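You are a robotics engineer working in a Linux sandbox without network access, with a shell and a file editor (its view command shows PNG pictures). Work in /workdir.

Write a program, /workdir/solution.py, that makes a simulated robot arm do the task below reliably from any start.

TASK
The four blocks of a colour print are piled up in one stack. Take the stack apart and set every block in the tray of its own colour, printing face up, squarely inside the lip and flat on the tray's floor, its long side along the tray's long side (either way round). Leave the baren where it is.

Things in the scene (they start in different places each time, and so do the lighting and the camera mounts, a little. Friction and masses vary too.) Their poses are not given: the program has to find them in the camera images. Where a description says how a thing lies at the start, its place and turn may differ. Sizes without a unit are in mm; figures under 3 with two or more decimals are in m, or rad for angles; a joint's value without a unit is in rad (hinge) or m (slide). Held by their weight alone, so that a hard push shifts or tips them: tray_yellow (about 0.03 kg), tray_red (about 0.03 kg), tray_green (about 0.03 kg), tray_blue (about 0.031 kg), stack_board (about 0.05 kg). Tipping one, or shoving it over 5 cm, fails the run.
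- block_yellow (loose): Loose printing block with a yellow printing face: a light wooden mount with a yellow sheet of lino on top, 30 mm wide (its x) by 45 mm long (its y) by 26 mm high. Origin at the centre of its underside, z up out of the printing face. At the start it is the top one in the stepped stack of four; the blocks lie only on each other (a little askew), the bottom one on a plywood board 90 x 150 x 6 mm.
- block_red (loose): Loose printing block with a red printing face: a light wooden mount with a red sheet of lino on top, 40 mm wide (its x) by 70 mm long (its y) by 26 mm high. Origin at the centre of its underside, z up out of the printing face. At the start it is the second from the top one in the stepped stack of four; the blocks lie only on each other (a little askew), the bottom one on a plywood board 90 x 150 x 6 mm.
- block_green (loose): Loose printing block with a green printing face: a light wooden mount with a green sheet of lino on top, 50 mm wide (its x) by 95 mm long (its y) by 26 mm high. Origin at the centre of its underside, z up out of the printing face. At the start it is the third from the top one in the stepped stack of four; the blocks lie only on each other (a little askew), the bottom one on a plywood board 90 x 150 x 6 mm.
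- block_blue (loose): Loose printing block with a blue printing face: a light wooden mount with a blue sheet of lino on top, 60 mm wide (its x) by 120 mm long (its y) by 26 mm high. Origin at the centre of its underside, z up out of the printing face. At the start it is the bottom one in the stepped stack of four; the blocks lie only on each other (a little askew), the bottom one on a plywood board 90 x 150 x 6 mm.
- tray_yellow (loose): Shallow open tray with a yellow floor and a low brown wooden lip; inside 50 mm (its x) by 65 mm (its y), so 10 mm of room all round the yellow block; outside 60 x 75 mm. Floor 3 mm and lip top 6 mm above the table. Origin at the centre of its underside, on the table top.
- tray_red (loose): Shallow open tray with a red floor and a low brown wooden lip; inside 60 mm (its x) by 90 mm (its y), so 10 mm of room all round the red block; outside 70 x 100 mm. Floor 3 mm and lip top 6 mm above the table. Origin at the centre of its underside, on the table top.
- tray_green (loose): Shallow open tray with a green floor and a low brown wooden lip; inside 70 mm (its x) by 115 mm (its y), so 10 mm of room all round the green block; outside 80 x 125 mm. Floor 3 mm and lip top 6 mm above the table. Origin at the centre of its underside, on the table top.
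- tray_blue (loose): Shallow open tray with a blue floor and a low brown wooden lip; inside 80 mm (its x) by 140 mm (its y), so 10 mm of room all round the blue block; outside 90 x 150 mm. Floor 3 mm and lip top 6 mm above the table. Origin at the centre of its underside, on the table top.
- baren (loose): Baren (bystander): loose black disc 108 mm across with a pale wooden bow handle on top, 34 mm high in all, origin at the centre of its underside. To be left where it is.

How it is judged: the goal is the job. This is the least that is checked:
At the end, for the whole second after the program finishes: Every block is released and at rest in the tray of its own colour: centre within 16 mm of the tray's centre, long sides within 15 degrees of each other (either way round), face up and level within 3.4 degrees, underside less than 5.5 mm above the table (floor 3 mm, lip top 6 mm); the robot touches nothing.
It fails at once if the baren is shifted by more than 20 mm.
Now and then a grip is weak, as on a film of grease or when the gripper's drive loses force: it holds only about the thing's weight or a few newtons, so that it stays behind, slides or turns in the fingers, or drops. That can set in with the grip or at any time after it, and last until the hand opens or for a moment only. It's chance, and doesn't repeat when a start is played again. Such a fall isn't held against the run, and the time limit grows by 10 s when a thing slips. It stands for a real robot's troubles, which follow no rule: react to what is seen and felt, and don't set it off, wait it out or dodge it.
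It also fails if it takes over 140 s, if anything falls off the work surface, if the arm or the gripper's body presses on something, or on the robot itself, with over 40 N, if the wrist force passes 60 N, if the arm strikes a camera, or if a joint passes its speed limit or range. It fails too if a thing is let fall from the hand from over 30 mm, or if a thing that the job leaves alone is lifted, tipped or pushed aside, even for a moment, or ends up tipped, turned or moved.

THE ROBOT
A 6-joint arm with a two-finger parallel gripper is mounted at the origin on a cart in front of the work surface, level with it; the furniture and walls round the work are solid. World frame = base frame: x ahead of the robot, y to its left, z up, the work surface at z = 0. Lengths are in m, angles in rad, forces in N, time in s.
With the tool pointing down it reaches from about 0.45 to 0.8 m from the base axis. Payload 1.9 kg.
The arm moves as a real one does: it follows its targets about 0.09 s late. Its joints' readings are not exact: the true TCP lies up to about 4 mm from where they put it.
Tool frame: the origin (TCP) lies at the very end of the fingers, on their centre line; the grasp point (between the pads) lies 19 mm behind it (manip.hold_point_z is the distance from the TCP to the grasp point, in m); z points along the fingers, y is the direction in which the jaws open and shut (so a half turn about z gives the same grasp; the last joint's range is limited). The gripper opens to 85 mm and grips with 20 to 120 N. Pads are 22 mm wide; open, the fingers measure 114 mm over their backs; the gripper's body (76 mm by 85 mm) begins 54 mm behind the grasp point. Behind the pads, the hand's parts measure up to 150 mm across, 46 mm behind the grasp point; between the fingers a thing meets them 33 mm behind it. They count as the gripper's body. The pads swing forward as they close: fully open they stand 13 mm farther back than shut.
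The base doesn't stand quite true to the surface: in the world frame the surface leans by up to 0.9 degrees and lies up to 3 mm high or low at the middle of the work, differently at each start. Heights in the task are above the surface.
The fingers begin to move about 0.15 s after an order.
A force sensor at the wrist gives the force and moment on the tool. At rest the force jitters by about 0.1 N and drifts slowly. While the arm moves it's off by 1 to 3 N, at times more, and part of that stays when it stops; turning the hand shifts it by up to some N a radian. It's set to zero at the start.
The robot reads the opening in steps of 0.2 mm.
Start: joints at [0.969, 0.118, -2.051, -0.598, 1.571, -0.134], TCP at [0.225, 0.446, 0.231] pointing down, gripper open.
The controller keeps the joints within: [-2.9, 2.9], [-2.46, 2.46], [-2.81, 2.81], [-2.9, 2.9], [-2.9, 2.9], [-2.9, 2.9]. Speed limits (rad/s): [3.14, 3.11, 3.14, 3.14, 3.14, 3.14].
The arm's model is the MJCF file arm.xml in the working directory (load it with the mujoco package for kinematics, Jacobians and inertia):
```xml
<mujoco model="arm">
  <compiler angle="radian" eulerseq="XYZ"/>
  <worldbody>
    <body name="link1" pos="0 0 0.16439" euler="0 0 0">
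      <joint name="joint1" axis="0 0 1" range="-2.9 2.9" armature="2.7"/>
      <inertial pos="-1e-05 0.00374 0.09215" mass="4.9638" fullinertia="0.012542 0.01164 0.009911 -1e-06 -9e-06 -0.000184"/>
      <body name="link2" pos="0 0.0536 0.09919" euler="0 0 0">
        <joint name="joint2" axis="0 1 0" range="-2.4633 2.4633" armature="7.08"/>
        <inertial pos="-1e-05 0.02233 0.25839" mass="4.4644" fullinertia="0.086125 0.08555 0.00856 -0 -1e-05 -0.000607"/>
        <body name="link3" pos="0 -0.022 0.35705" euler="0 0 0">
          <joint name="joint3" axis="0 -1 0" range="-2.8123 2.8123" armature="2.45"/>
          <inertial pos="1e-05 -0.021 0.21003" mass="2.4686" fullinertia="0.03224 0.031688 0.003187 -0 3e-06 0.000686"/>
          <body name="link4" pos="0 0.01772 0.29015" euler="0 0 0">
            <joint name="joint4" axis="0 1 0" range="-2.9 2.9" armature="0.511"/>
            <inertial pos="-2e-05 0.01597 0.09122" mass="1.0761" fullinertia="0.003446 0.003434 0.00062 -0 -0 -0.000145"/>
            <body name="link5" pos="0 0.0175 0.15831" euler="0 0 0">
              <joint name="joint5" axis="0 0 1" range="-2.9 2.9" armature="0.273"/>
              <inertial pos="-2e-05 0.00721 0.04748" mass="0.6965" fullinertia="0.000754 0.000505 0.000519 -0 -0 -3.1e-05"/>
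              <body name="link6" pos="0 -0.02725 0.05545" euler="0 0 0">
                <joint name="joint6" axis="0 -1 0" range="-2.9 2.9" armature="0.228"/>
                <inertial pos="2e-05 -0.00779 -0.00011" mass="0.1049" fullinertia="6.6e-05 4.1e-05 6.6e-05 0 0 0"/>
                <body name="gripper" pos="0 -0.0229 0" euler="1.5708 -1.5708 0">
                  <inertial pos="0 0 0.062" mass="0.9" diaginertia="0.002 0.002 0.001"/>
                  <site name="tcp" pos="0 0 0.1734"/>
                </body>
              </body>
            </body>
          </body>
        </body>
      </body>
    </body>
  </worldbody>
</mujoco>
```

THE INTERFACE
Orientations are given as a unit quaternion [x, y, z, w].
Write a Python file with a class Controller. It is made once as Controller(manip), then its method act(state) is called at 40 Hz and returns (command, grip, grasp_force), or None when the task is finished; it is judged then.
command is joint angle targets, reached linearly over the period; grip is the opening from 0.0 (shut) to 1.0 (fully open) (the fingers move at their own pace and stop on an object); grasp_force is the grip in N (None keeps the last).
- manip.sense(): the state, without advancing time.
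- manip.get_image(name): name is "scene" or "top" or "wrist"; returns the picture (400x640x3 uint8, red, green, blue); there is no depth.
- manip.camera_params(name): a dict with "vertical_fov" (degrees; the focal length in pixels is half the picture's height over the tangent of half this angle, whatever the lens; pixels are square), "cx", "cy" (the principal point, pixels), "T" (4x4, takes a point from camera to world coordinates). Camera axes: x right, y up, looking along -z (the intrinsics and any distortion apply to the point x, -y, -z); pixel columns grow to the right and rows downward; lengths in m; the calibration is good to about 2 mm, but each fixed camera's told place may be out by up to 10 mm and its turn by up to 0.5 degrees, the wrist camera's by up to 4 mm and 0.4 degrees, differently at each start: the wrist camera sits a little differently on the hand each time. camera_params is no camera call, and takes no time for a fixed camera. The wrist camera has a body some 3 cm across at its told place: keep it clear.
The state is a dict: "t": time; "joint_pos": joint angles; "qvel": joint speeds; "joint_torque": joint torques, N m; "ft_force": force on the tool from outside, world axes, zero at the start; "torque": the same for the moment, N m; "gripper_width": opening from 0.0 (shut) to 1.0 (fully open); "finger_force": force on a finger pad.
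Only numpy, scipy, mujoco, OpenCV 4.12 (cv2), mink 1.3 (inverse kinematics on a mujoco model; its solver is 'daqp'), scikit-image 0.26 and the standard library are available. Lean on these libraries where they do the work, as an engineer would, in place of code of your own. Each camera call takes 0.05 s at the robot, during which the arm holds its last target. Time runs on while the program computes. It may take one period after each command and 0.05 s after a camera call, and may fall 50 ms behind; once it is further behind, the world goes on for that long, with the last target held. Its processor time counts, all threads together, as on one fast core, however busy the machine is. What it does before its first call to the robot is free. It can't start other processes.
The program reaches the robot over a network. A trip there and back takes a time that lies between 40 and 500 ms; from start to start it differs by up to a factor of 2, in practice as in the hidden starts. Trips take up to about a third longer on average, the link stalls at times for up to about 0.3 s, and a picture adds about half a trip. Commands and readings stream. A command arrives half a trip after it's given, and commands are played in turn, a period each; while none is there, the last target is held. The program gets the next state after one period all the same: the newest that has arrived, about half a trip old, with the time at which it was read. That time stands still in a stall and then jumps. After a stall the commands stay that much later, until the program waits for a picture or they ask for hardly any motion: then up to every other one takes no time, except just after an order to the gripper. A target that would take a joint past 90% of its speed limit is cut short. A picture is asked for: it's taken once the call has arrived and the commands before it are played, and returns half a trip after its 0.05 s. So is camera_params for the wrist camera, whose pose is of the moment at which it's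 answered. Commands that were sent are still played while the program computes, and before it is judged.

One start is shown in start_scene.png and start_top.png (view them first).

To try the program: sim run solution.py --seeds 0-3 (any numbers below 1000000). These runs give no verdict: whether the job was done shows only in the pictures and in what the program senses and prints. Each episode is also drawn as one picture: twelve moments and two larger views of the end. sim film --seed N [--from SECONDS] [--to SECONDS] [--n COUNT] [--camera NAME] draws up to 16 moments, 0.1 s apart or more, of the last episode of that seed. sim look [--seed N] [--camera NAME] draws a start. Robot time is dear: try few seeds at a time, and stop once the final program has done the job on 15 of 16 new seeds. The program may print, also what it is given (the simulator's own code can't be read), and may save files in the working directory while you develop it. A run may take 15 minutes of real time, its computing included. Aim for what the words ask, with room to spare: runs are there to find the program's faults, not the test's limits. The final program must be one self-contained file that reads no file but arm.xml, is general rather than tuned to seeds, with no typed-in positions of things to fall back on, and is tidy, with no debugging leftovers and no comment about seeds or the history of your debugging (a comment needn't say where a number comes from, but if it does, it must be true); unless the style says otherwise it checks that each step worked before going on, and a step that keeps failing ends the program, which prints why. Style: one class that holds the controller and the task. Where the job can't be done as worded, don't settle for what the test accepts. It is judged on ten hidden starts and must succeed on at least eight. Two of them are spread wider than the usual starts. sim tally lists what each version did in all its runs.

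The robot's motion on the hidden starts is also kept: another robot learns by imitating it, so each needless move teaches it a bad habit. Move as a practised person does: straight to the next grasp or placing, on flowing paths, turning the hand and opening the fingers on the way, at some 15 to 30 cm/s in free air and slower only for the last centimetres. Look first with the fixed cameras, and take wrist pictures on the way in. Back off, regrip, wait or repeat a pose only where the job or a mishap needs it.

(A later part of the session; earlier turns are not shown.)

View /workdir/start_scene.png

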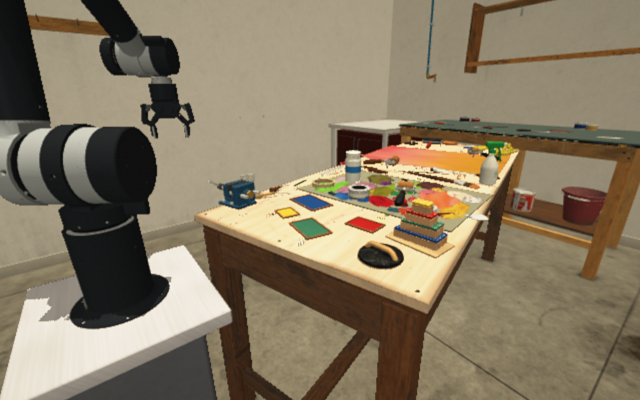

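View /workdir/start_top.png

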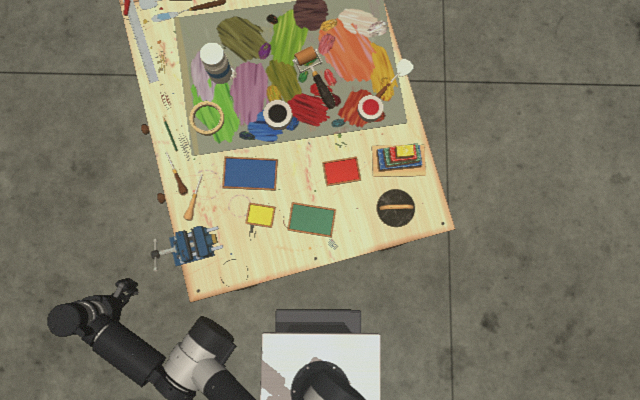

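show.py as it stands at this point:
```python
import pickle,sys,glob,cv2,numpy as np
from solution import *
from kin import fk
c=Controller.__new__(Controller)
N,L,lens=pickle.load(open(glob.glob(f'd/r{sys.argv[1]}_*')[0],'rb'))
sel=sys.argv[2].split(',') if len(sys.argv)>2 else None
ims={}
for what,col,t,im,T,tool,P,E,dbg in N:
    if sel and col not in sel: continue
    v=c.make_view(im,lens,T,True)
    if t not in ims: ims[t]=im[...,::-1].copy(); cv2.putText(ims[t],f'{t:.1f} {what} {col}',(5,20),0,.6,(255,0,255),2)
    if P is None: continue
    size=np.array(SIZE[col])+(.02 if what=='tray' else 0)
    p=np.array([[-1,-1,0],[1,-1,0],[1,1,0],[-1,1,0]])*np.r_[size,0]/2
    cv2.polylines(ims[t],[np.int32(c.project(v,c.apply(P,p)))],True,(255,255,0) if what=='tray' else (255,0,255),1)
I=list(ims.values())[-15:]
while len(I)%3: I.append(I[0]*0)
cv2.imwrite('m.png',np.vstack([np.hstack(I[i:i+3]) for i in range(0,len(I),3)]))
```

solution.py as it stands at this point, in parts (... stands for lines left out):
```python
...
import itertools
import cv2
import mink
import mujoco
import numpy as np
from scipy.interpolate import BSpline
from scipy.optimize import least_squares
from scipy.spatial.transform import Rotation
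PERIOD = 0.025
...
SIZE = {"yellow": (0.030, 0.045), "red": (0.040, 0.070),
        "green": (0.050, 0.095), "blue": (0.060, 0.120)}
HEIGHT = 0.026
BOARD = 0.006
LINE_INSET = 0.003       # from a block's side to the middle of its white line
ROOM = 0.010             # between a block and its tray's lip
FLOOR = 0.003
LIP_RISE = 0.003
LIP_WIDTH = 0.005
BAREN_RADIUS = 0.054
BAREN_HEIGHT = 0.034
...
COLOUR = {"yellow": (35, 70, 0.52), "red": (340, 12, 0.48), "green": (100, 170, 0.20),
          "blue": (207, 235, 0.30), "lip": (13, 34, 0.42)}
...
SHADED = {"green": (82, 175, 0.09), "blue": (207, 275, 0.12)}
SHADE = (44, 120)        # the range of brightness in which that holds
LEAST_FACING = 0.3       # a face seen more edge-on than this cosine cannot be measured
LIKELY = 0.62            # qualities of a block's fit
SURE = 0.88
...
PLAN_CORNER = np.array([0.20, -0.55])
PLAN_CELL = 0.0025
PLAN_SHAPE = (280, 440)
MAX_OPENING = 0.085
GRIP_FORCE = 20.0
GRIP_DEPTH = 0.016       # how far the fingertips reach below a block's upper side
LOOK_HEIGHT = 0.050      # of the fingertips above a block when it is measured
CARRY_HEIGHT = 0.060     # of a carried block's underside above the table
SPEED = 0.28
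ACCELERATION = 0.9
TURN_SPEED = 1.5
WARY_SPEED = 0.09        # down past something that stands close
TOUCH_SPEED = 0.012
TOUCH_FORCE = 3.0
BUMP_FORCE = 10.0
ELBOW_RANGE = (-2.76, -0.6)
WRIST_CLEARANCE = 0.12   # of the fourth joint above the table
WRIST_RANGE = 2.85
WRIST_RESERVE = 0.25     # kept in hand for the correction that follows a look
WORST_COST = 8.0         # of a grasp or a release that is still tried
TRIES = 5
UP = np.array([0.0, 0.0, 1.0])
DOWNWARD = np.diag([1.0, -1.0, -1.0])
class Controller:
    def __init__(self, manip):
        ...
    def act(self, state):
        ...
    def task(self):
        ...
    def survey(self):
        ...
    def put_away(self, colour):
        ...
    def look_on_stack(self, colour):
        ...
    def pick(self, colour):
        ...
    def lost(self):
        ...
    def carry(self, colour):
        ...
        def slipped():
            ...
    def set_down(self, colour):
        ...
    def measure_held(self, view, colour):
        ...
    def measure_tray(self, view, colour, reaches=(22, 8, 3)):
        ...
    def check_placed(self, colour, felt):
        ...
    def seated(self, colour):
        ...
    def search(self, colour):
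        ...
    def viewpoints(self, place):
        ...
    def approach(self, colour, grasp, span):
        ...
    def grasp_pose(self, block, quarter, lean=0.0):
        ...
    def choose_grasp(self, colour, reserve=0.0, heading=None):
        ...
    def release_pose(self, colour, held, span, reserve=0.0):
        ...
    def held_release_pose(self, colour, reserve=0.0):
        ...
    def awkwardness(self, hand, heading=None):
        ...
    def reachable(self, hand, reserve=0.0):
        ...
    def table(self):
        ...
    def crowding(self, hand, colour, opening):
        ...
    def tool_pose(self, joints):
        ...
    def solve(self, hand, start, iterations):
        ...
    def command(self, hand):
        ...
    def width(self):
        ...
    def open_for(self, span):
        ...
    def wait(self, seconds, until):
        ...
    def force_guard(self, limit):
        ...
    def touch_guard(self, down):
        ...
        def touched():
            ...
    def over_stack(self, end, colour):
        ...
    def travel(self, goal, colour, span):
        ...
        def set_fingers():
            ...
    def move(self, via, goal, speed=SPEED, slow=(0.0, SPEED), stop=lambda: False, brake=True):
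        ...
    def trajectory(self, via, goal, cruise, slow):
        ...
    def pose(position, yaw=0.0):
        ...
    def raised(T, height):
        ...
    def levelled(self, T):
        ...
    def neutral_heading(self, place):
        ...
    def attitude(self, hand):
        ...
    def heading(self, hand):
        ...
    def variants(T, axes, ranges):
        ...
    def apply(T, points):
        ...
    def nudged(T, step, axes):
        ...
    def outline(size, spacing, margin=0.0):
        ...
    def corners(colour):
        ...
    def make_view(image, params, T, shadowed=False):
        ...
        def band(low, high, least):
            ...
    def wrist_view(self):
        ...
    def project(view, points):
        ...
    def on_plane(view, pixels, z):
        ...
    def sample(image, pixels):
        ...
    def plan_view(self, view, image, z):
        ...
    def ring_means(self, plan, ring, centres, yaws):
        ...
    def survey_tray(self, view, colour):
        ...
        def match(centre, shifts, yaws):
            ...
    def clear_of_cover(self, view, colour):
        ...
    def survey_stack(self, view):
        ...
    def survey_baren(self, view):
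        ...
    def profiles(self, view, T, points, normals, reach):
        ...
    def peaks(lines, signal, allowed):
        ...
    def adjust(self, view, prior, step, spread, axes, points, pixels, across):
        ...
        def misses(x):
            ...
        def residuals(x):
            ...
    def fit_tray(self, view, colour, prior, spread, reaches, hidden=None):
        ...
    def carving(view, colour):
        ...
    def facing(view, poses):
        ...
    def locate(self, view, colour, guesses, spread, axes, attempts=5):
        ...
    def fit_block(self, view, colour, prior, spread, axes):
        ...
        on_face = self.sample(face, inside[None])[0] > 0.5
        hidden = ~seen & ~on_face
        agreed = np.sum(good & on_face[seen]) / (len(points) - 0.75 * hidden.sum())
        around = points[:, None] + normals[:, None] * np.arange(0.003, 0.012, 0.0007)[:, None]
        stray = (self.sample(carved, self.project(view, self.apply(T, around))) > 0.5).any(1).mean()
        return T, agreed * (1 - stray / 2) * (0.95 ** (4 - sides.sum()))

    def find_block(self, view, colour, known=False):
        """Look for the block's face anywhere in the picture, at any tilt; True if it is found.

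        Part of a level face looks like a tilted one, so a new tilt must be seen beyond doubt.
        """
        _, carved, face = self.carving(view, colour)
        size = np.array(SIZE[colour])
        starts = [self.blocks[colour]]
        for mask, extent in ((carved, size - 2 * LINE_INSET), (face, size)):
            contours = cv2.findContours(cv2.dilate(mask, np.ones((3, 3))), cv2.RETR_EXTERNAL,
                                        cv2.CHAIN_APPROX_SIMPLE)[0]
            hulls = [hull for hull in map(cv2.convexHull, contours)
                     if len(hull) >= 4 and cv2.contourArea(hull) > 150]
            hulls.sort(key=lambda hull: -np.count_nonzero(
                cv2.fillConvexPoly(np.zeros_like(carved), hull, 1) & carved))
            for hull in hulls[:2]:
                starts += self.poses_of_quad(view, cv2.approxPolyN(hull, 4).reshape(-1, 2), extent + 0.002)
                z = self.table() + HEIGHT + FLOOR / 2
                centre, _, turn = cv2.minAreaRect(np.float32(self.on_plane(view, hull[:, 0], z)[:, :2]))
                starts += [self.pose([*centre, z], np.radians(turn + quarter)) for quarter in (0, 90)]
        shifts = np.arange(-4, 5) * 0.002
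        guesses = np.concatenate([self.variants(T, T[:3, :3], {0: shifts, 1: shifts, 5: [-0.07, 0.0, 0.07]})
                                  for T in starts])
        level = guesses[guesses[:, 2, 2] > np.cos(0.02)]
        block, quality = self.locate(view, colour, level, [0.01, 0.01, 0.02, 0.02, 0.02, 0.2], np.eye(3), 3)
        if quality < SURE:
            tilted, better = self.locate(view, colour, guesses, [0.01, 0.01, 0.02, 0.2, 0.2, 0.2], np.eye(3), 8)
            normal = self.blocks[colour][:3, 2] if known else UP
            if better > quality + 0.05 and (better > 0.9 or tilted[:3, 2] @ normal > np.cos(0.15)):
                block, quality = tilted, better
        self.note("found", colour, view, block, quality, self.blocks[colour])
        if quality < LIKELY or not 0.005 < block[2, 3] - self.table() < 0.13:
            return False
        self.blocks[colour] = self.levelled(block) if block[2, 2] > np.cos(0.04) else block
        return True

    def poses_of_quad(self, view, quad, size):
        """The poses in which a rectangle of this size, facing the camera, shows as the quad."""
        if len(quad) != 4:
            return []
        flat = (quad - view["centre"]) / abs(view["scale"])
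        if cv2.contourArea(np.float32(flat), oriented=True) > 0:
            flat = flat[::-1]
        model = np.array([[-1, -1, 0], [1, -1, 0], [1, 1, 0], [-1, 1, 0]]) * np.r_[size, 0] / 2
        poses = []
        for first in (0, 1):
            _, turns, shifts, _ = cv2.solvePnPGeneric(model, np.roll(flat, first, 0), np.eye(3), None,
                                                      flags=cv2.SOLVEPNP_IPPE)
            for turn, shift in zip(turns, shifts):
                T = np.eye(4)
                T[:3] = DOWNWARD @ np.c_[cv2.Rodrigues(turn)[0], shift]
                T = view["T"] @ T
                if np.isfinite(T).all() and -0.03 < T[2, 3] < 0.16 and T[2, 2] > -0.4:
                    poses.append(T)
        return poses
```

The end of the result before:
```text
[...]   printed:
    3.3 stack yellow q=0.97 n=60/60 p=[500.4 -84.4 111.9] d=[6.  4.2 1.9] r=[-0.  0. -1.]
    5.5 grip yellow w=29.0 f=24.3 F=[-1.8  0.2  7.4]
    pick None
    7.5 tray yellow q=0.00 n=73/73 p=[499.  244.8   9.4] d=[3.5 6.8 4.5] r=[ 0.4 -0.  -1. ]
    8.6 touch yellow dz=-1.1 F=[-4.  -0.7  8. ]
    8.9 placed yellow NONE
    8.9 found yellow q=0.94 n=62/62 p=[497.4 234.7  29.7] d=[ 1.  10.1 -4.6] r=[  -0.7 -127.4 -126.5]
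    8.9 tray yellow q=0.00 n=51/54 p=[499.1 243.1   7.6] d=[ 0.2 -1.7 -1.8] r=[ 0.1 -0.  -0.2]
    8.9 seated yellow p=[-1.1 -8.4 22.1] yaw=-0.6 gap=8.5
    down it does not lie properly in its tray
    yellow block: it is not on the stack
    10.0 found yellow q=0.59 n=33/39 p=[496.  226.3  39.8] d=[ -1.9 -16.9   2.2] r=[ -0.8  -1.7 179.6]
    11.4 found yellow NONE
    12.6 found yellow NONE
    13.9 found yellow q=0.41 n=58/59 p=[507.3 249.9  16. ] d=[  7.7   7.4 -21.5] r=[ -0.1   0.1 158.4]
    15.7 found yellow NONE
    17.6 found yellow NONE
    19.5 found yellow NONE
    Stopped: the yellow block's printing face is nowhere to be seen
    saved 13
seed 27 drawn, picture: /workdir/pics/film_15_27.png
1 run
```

```bash
cd /workdir; python show.py 13; python - <<'E'
import pickle,glob,numpy as np
np.set_printoptions(precision=2,suppress=True,linewidth=200)
N,L,lens=pickle.load(open(glob.glob('/workdir/d/r13_*')[0],'rb'))
for s,h,o in L[::3]:
    if abs(s['qvel']).max()>2.0: print(s['t'],s['joint_pos'],s['qvel'])
E
```

View /workdir/m.png

```text
13.2417 [ 0.32  0.24 -1.96 -0.7   1.65  2.01] [-0.49  0.14 -1.55 -2.29  0.92  0.3 ]
13.3167 [ 0.28  0.25 -2.07 -0.87  1.72  2.03] [-0.56  0.35 -1.47 -2.37  1.05  0.33]
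13.3917 [ 0.23  0.29 -2.17 -1.05  1.8   2.06] [-0.58  0.64 -1.26 -2.4   1.12  0.38]
13.4667 [ 0.19  0.35 -2.26 -1.23  1.89  2.09] [-0.6   1.02 -1.09 -2.41  1.16  0.39]
13.5417 [ 0.14  0.44 -2.33 -1.41  1.97  2.11] [-0.54  1.31 -0.83 -2.38  0.96  0.28]
13.6167 [ 0.11  0.53 -2.38 -1.58  2.03  2.13] [-0.33  1.06 -0.4  -2.02  0.42  0.03]
```

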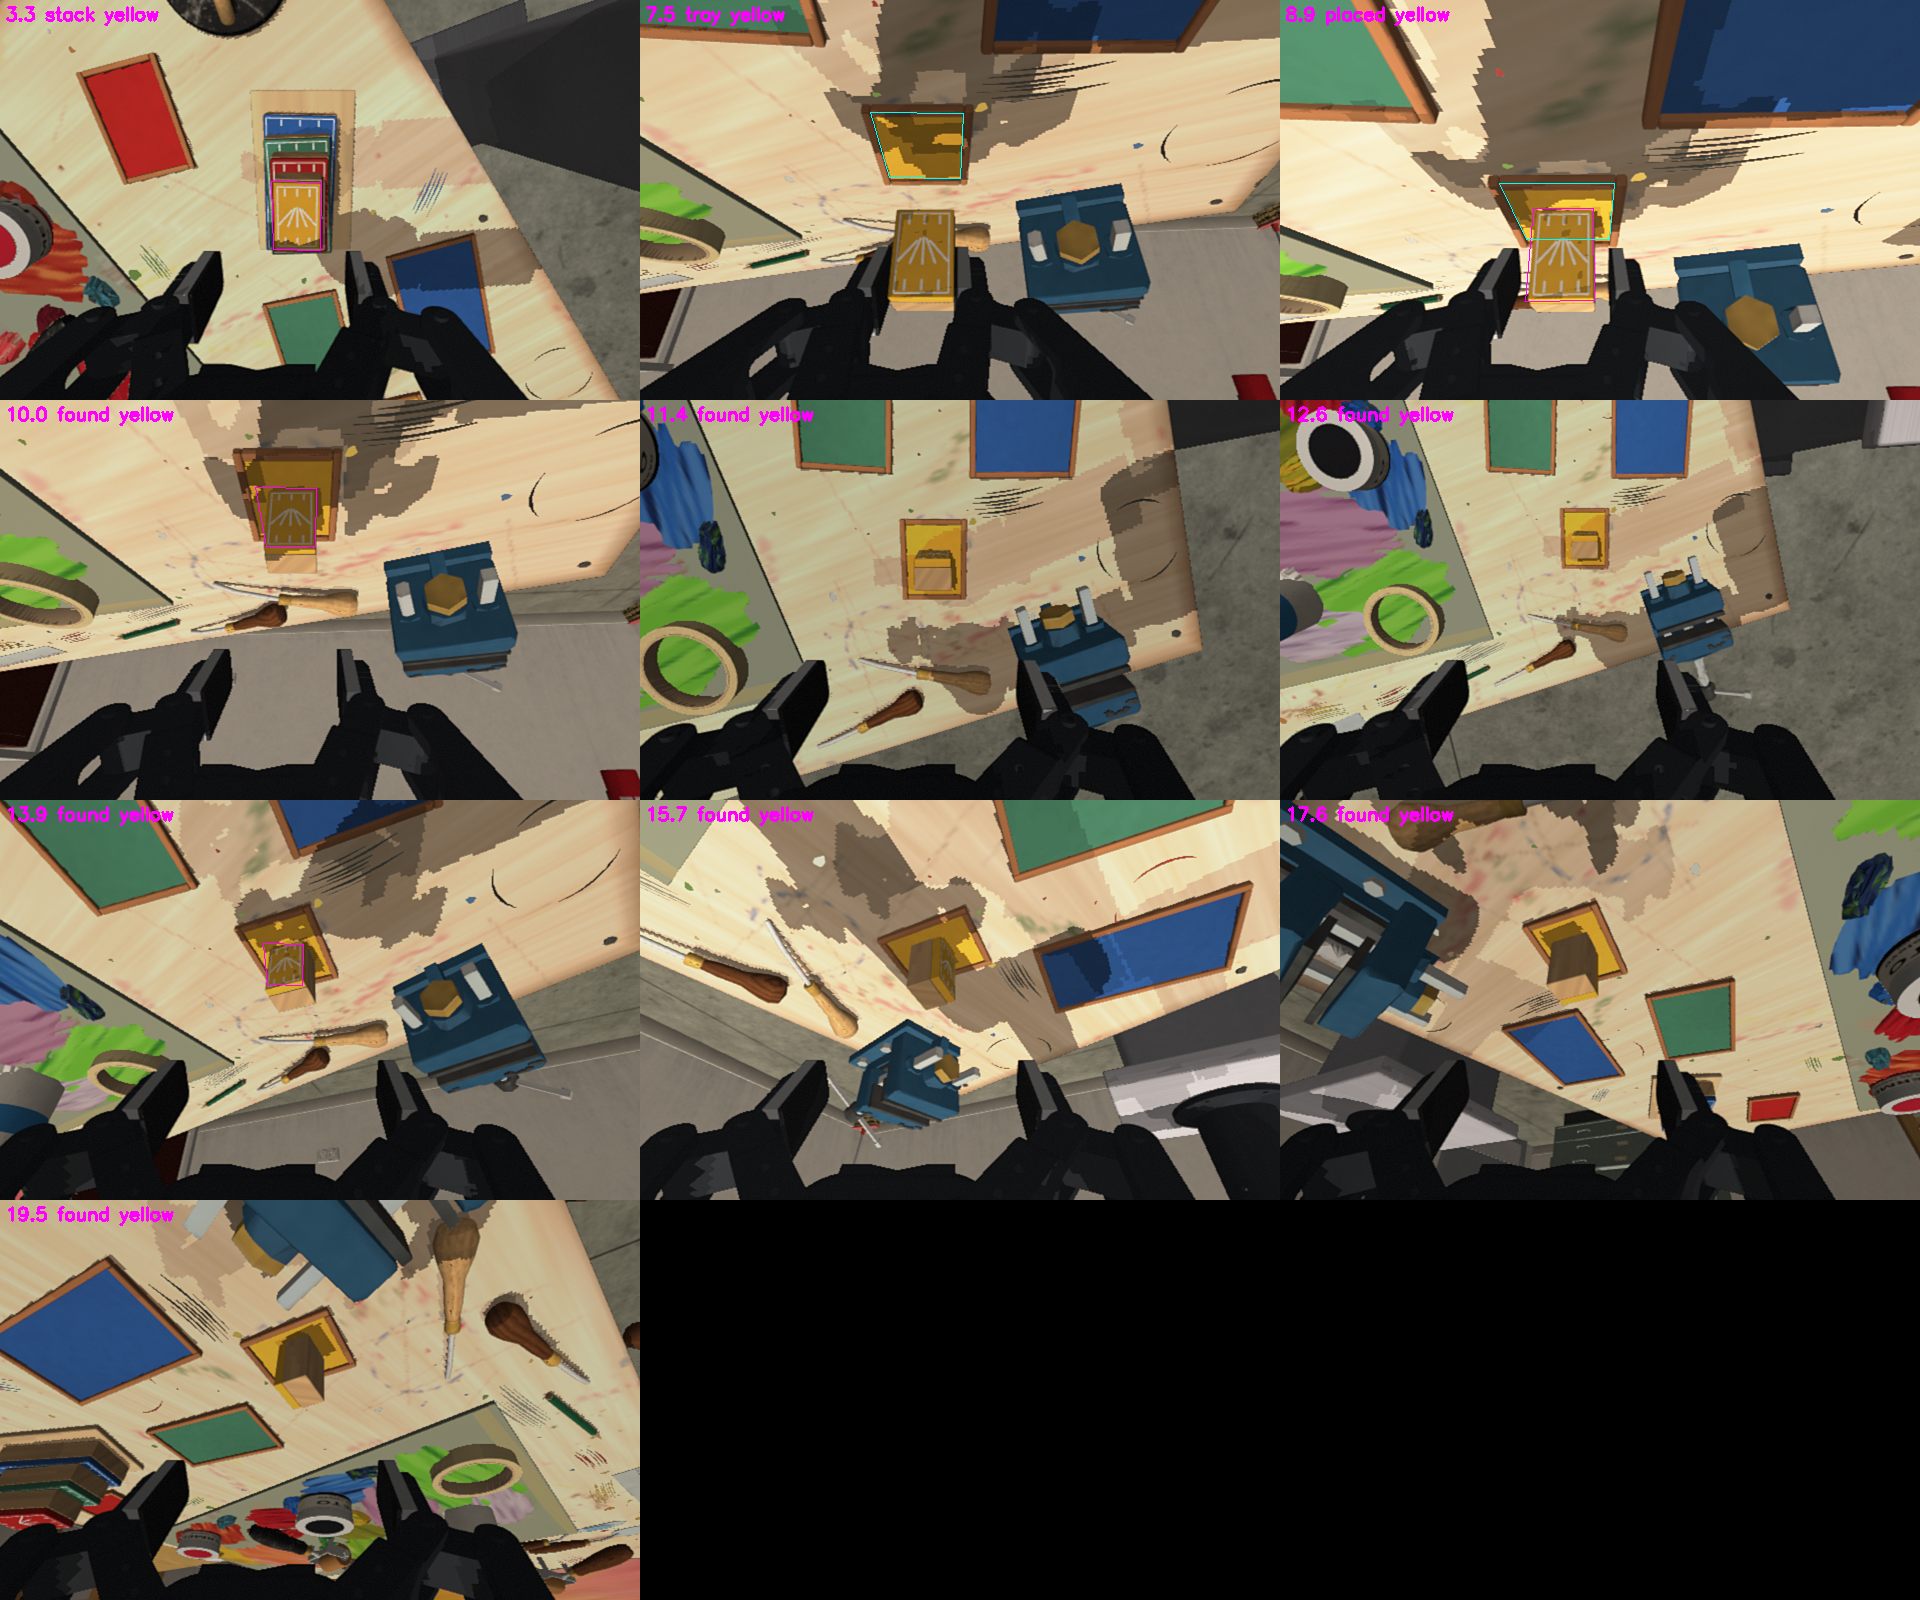

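```bash
cd /workdir; python - <<'E'
s=open('solution.py').read()
def cut(a,b,new):
    global s
    i=s.index(a); j=s.index(b,i) if b else len(s); s=s[:i]+new+s[j:]
cut("    def find_block","    def poses_of_quad",'''    def find_block(self, view, colour, known=False):
        """Look for the block's face anywhere in the picture, at any tilt; True if it is found.

        A level face is tried first, then one that is upright, then any. Part of a level face
        looks like a tilted one, so a tilt not already known must be seen beyond doubt.
        """
        last = self.blocks[colour]
        shifts = np.arange(-3, 4) * 0.002
        guesses = np.concatenate([self.variants(T, T[:3, :3], {0: shifts, 1: shifts, 5: [-0.07, 0.0, 0.07]})
                                  for T in [last, *self.face_guesses(view, colour)]])
        upward = guesses[:, 2, 2]
        block, quality = None, 0.0
        for chosen, play, needed in ((upward > 0.9998, 0.02, LIKELY), (abs(upward) < 1e-6, 0.03, 0.8),
                                     (abs(upward) > 1e-6, 0.2, 0.9)):
            pose, grade = self.locate(view, colour, guesses[chosen], [0.01, 0.01, 0.02, play, play, 0.2], np.eye(3))
            self.dq=getattr(self,'dq',[])+[round(grade,2)]
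            if grade > max(quality + 0.05, LIKELY) and 0.005 < pose[2, 3] - self.table() < 0.13:
                if grade > needed or pose[:3, 2] @ (last[:3, 2] if known else UP) > np.cos(0.15):
                    block, quality = pose, grade
            if quality > SURE:
                break
        self.note("found", colour, view, block, quality, self.blocks[colour])
        if block is None:
            return False
        self.blocks[colour] = self.levelled(block) if block[2, 2] > np.cos(0.04) else block
        return True

    def face_guesses(self, view, colour):
        """Rough poses for the patches of carving: lying flat, on a side or an end, or by their shape."""
        _, carved, face = self.carving(view, colour)
        size, table = np.array(SIZE[colour]), self.table() + FLOOR / 2
        for mask, extent in ((carved, size - 2 * LINE_INSET), (face, size)):
            contours = cv2.findContours(cv2.dilate(mask, np.ones((3, 3))), cv2.RETR_EXTERNAL,
                                        cv2.CHAIN_APPROX_SIMPLE)[0]
            hulls = [hull for hull in map(cv2.convexHull, contours)
                     if len(hull) >= 4 and cv2.contourArea(hull) > 150]
            hulls.sort(key=lambda hull: -np.count_nonzero(
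                cv2.fillConvexPoly(np.zeros_like(carved), hull, 1) & carved))
            for hull in hulls[:2]:
                yield from self.poses_of_quad(view, cv2.approxPolyN(hull, 4).reshape(-1, 2), extent + 0.002)
                z = table + HEIGHT
                centre, _, turn = cv2.minAreaRect(np.float32(self.on_plane(view, hull[:, 0], z)[:, :2]))
                yield from (self.pose([*centre, z], np.radians(turn + quarter)) for quarter in (0, 90))
            if hulls and mask is carved:
                middle = np.array(cv2.minAreaRect(hulls[0])[0])
                for axis, yaw in itertools.product((0, 1), np.radians(np.arange(0, 360, 12))):
                    lying = self.pose(self.on_plane(view, middle, table + size[axis] / 2), yaw)
                    yield self.nudged(lying, np.pi / 2 * np.eye(6)[4 - axis], lying[:3, :3])

''')
open('solution.py','w').write(s)
E
cat > t9.py <<'E'
import pickle,sys,glob,cv2,numpy as np,time
from solution import *
np.set_printoptions(precision=2,suppress=True,linewidth=200)
c=Controller(None); c.note=lambda *a:0; rows=[]
for r in sys.argv[1:]:
  N,L,lens=pickle.load(open(glob.glob(f'd/r{r}_*')[0],'rb'))
  for what,col,t,im,T,tool,P,E,dbg in N:
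    if what!='found': continue
    v=c.make_view(im,lens,T,True); c.trays={'a':c.pose([0,0,.006])}; c.blocks[col]=c.pose([.5,0,.03]); c.dq=[]; t0=time.time()
    f=c.find_block(v,col); print(r,t,col,f,np.array(c.dq),c.blocks[col][:3,3]*1e3,c.blocks[col][:3,2],round(time.time()-t0,2))
    m=np.dstack([v['lip']*160,v[col]*120,c.carving(v,col)[1]*255]).astype(np.uint8)
    rows.append(np.vstack([cv2.resize(a[70:220,230:350],None,fx=4,fy=4,interpolation=0) for a in (im[...,::-1],m)]))
cv2.imwrite('m.png',np.hstack([rows[i] for i in (1,4,5)]))
E
python t9.py 13 3 11 12 7; cp m.png m1.png; python syn.py | grep BAD
```

View /workdir/m1.png

```text
13 8.925 yellow True [0.   0.94] [497.43 234.92  29.64] [-0.07 -1.   -0.  ] 0.1
13 9.9583 yellow True [0.59 0.88] [496.78 234.59  29.57] [-0.06 -1.   -0.01] 0.26
13 11.4333 yellow False [0. 0. 0.] [500.   0.  30.] [0. 0. 1.] 0.17
13 12.625 yellow False [0. 0. 0.] [500.   0.  30.] [0. 0. 1.] 0.18
13 13.9083 yellow True [0.41 0.88] [499.68 236.28  29.67] [-0.07 -1.   -0.01] 0.26
13 15.725 yellow False [0.   0.53 0.  ] [500.   0.  30.] [0. 0. 1.] 0.51
13 17.65 yellow False [0. 0. 0.] [500.   0.  30.] [0. 0. 1.] 0.05
13 19.5333 yellow False [0.   0.31 0.  ] [500.   0.  30.] [0. 0. 1.] 0.29
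3 9.0417 yellow True [0. 0. 1.] [588.28 108.88  27.93] [ 0.17 -0.99 -0.02] 0.08
3 10.6583 yellow False [0. 0. 0.] [500.   0.  30.] [0. 0. 1.] 0.09
3 11.85 yellow False [0. 0. 0.] [500.   0.  30.] [0. 0. 1.] 0.34
3 13.4167 yellow False [0. 0. 0.] [500.   0.  30.] [0. 0. 1.] 0.41
3 15.2083 yellow True [0.24 0.93] [580.9  111.55  24.83] [ 0.18 -0.98 -0.  ] 0.23
3 16.875 yellow False [0. 0. 0.] [500.   0.  30.] [0. 0. 1.] 0.03
3 18.4167 yellow False [0. 0. 0.] [500.   0.  30.] [0. 0. 1.] 0.04
11 5.8917 yellow True [0.67 0.35 0.72] [640.05 -79.37  34.88] [0. 0. 1.] 0.5
11 7.3333 yellow True [0.96] [639.7  -77.81  34.62] [0. 0. 1.] 0.05
11 15.5083 red False [0. 0. 0.] [500.   0.  30.] [0. 0. 1.] 0.06
11 16.6083 red False [0. 0. 0.] [500.   0.  30.] [0. 0. 1.] 0.07
11 17.8833 red False [0. 0. 0.] [500.   0.  30.] [0. 0. 1.] 0.21
11 19.7333 red False [0. 0. 0.] [500.   0.  30.] [0. 0. 1.] 0.05
11 21.6083 red False [0. 0. 0.] [500.   0.  30.] [0. 0. 1.] 0.07
11 23.3833 red False [0.41 0.   0.23] [500.   0.  30.] [0. 0. 1.] 0.53
11 25.0167 red False [0.11 0.19 0.13] [500.   0.  30.] [0. 0. 1.] 0.49
12 5.8667 yellow False [0.   0.   0.58] [500.   0.  30.] [0. 0. 1.] 0.49
12 7.2 yellow True [0.42 0.27 0.94] [583.28 -15.82 110.12] [0. 0. 1.] 0.36
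12 8.0167 yellow True [0.4  0.4  0.98] [583.54 -18.08 110.98] [0. 0. 1.] 0.36
12 15.85 red True [0.7  0.24 0.78] [ 628.06 -130.66   29.06] [-0.04  0.03  1.  ] 0.59
12 17.0667 red True [0.96] [ 627.98 -130.01   30.25] [ 0.   -0.05  1.  ] 0.06
12 25.725 green True [0.98] [515.66  61.92  25.27] [0. 0. 1.] 0.06
12 26.575 green True [0.98] [515.16  61.18  24.2 ] [0. 0. 1.] 0.06
12 36.075 blue True [0.95] [530.11 144.01  30.33] [-0.03  0.05  1.  ] 0.06
12 36.825 blue True [0.91] [530.69 142.69  30.41] [-0.02  0.05  1.  ] 0.07
7 14.9583 green True [0.37 0.   0.89] [352.59 257.22  63.85] [0. 0. 1.] 0.37
7 16.1083 green True [0.87 0.   0.87] [353.03 258.03  63.68] [0. 0. 1.] 0.36
7 17.35 green True [0.41 0.52 0.86] [353.25 255.74  62.69] [0. 0. 1.] 0.64
7 18.5667 green True [0.36 0.   0.9 ] [351.2  256.88  61.51] [0. 0. 1.] 0.38
7 20.7333 green True [0.5  0.   0.62] [353.41 255.05  64.01] [0. 0. 1.] 0.54
7 22.9417 green False [0.35 0.27 0.6 ] [500.   0.  30.] [0. 0. 1.] 0.48
7 24.8917 green False [0.48 0.43 0.55] [500.   0.  30.] [0. 0. 1.] 0.49
7 26.5833 green True [0.8 0.  0.8] [354.44 256.51  64.28] [0. 0. 1.] 0.31
7 28.675 green True [0.36 0.   0.88] [355.36 257.71  64.57] [0. 0. 1.] 0.21
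   BAD held yellow 0.95 [2.7 3.2] [11.8  9.1] 0.91
   BAD free blue True 0.63 [16.9  0. ] 0.98 0.65
   BAD free yellow True 0.96 [79.5 56.2] 0.84 0.93
   BAD free yellow True 1.0 [1.  6.8] 0.94 0.11
   BAD free yellow True 0.95 [114.1  57.8] 0.87 0.76
   BAD free yellow True 0.98 [ 1.1 25. ] 0.98 0.11
   BAD free yellow True 0.92 [ 2.6 13. ] 0.98 0.14
   BAD free red True 1.0 [0.9 9.8] 1.0 0.11
   BAD free yellow True 0.98 [ 1.4 17. ] 0.98 0.11
   BAD free yellow True 1.0 [ 2.1 10.2] 0.99 0.11
   BAD free red True 0.99 [ 0.7 10.3] 1.0 0.12
```

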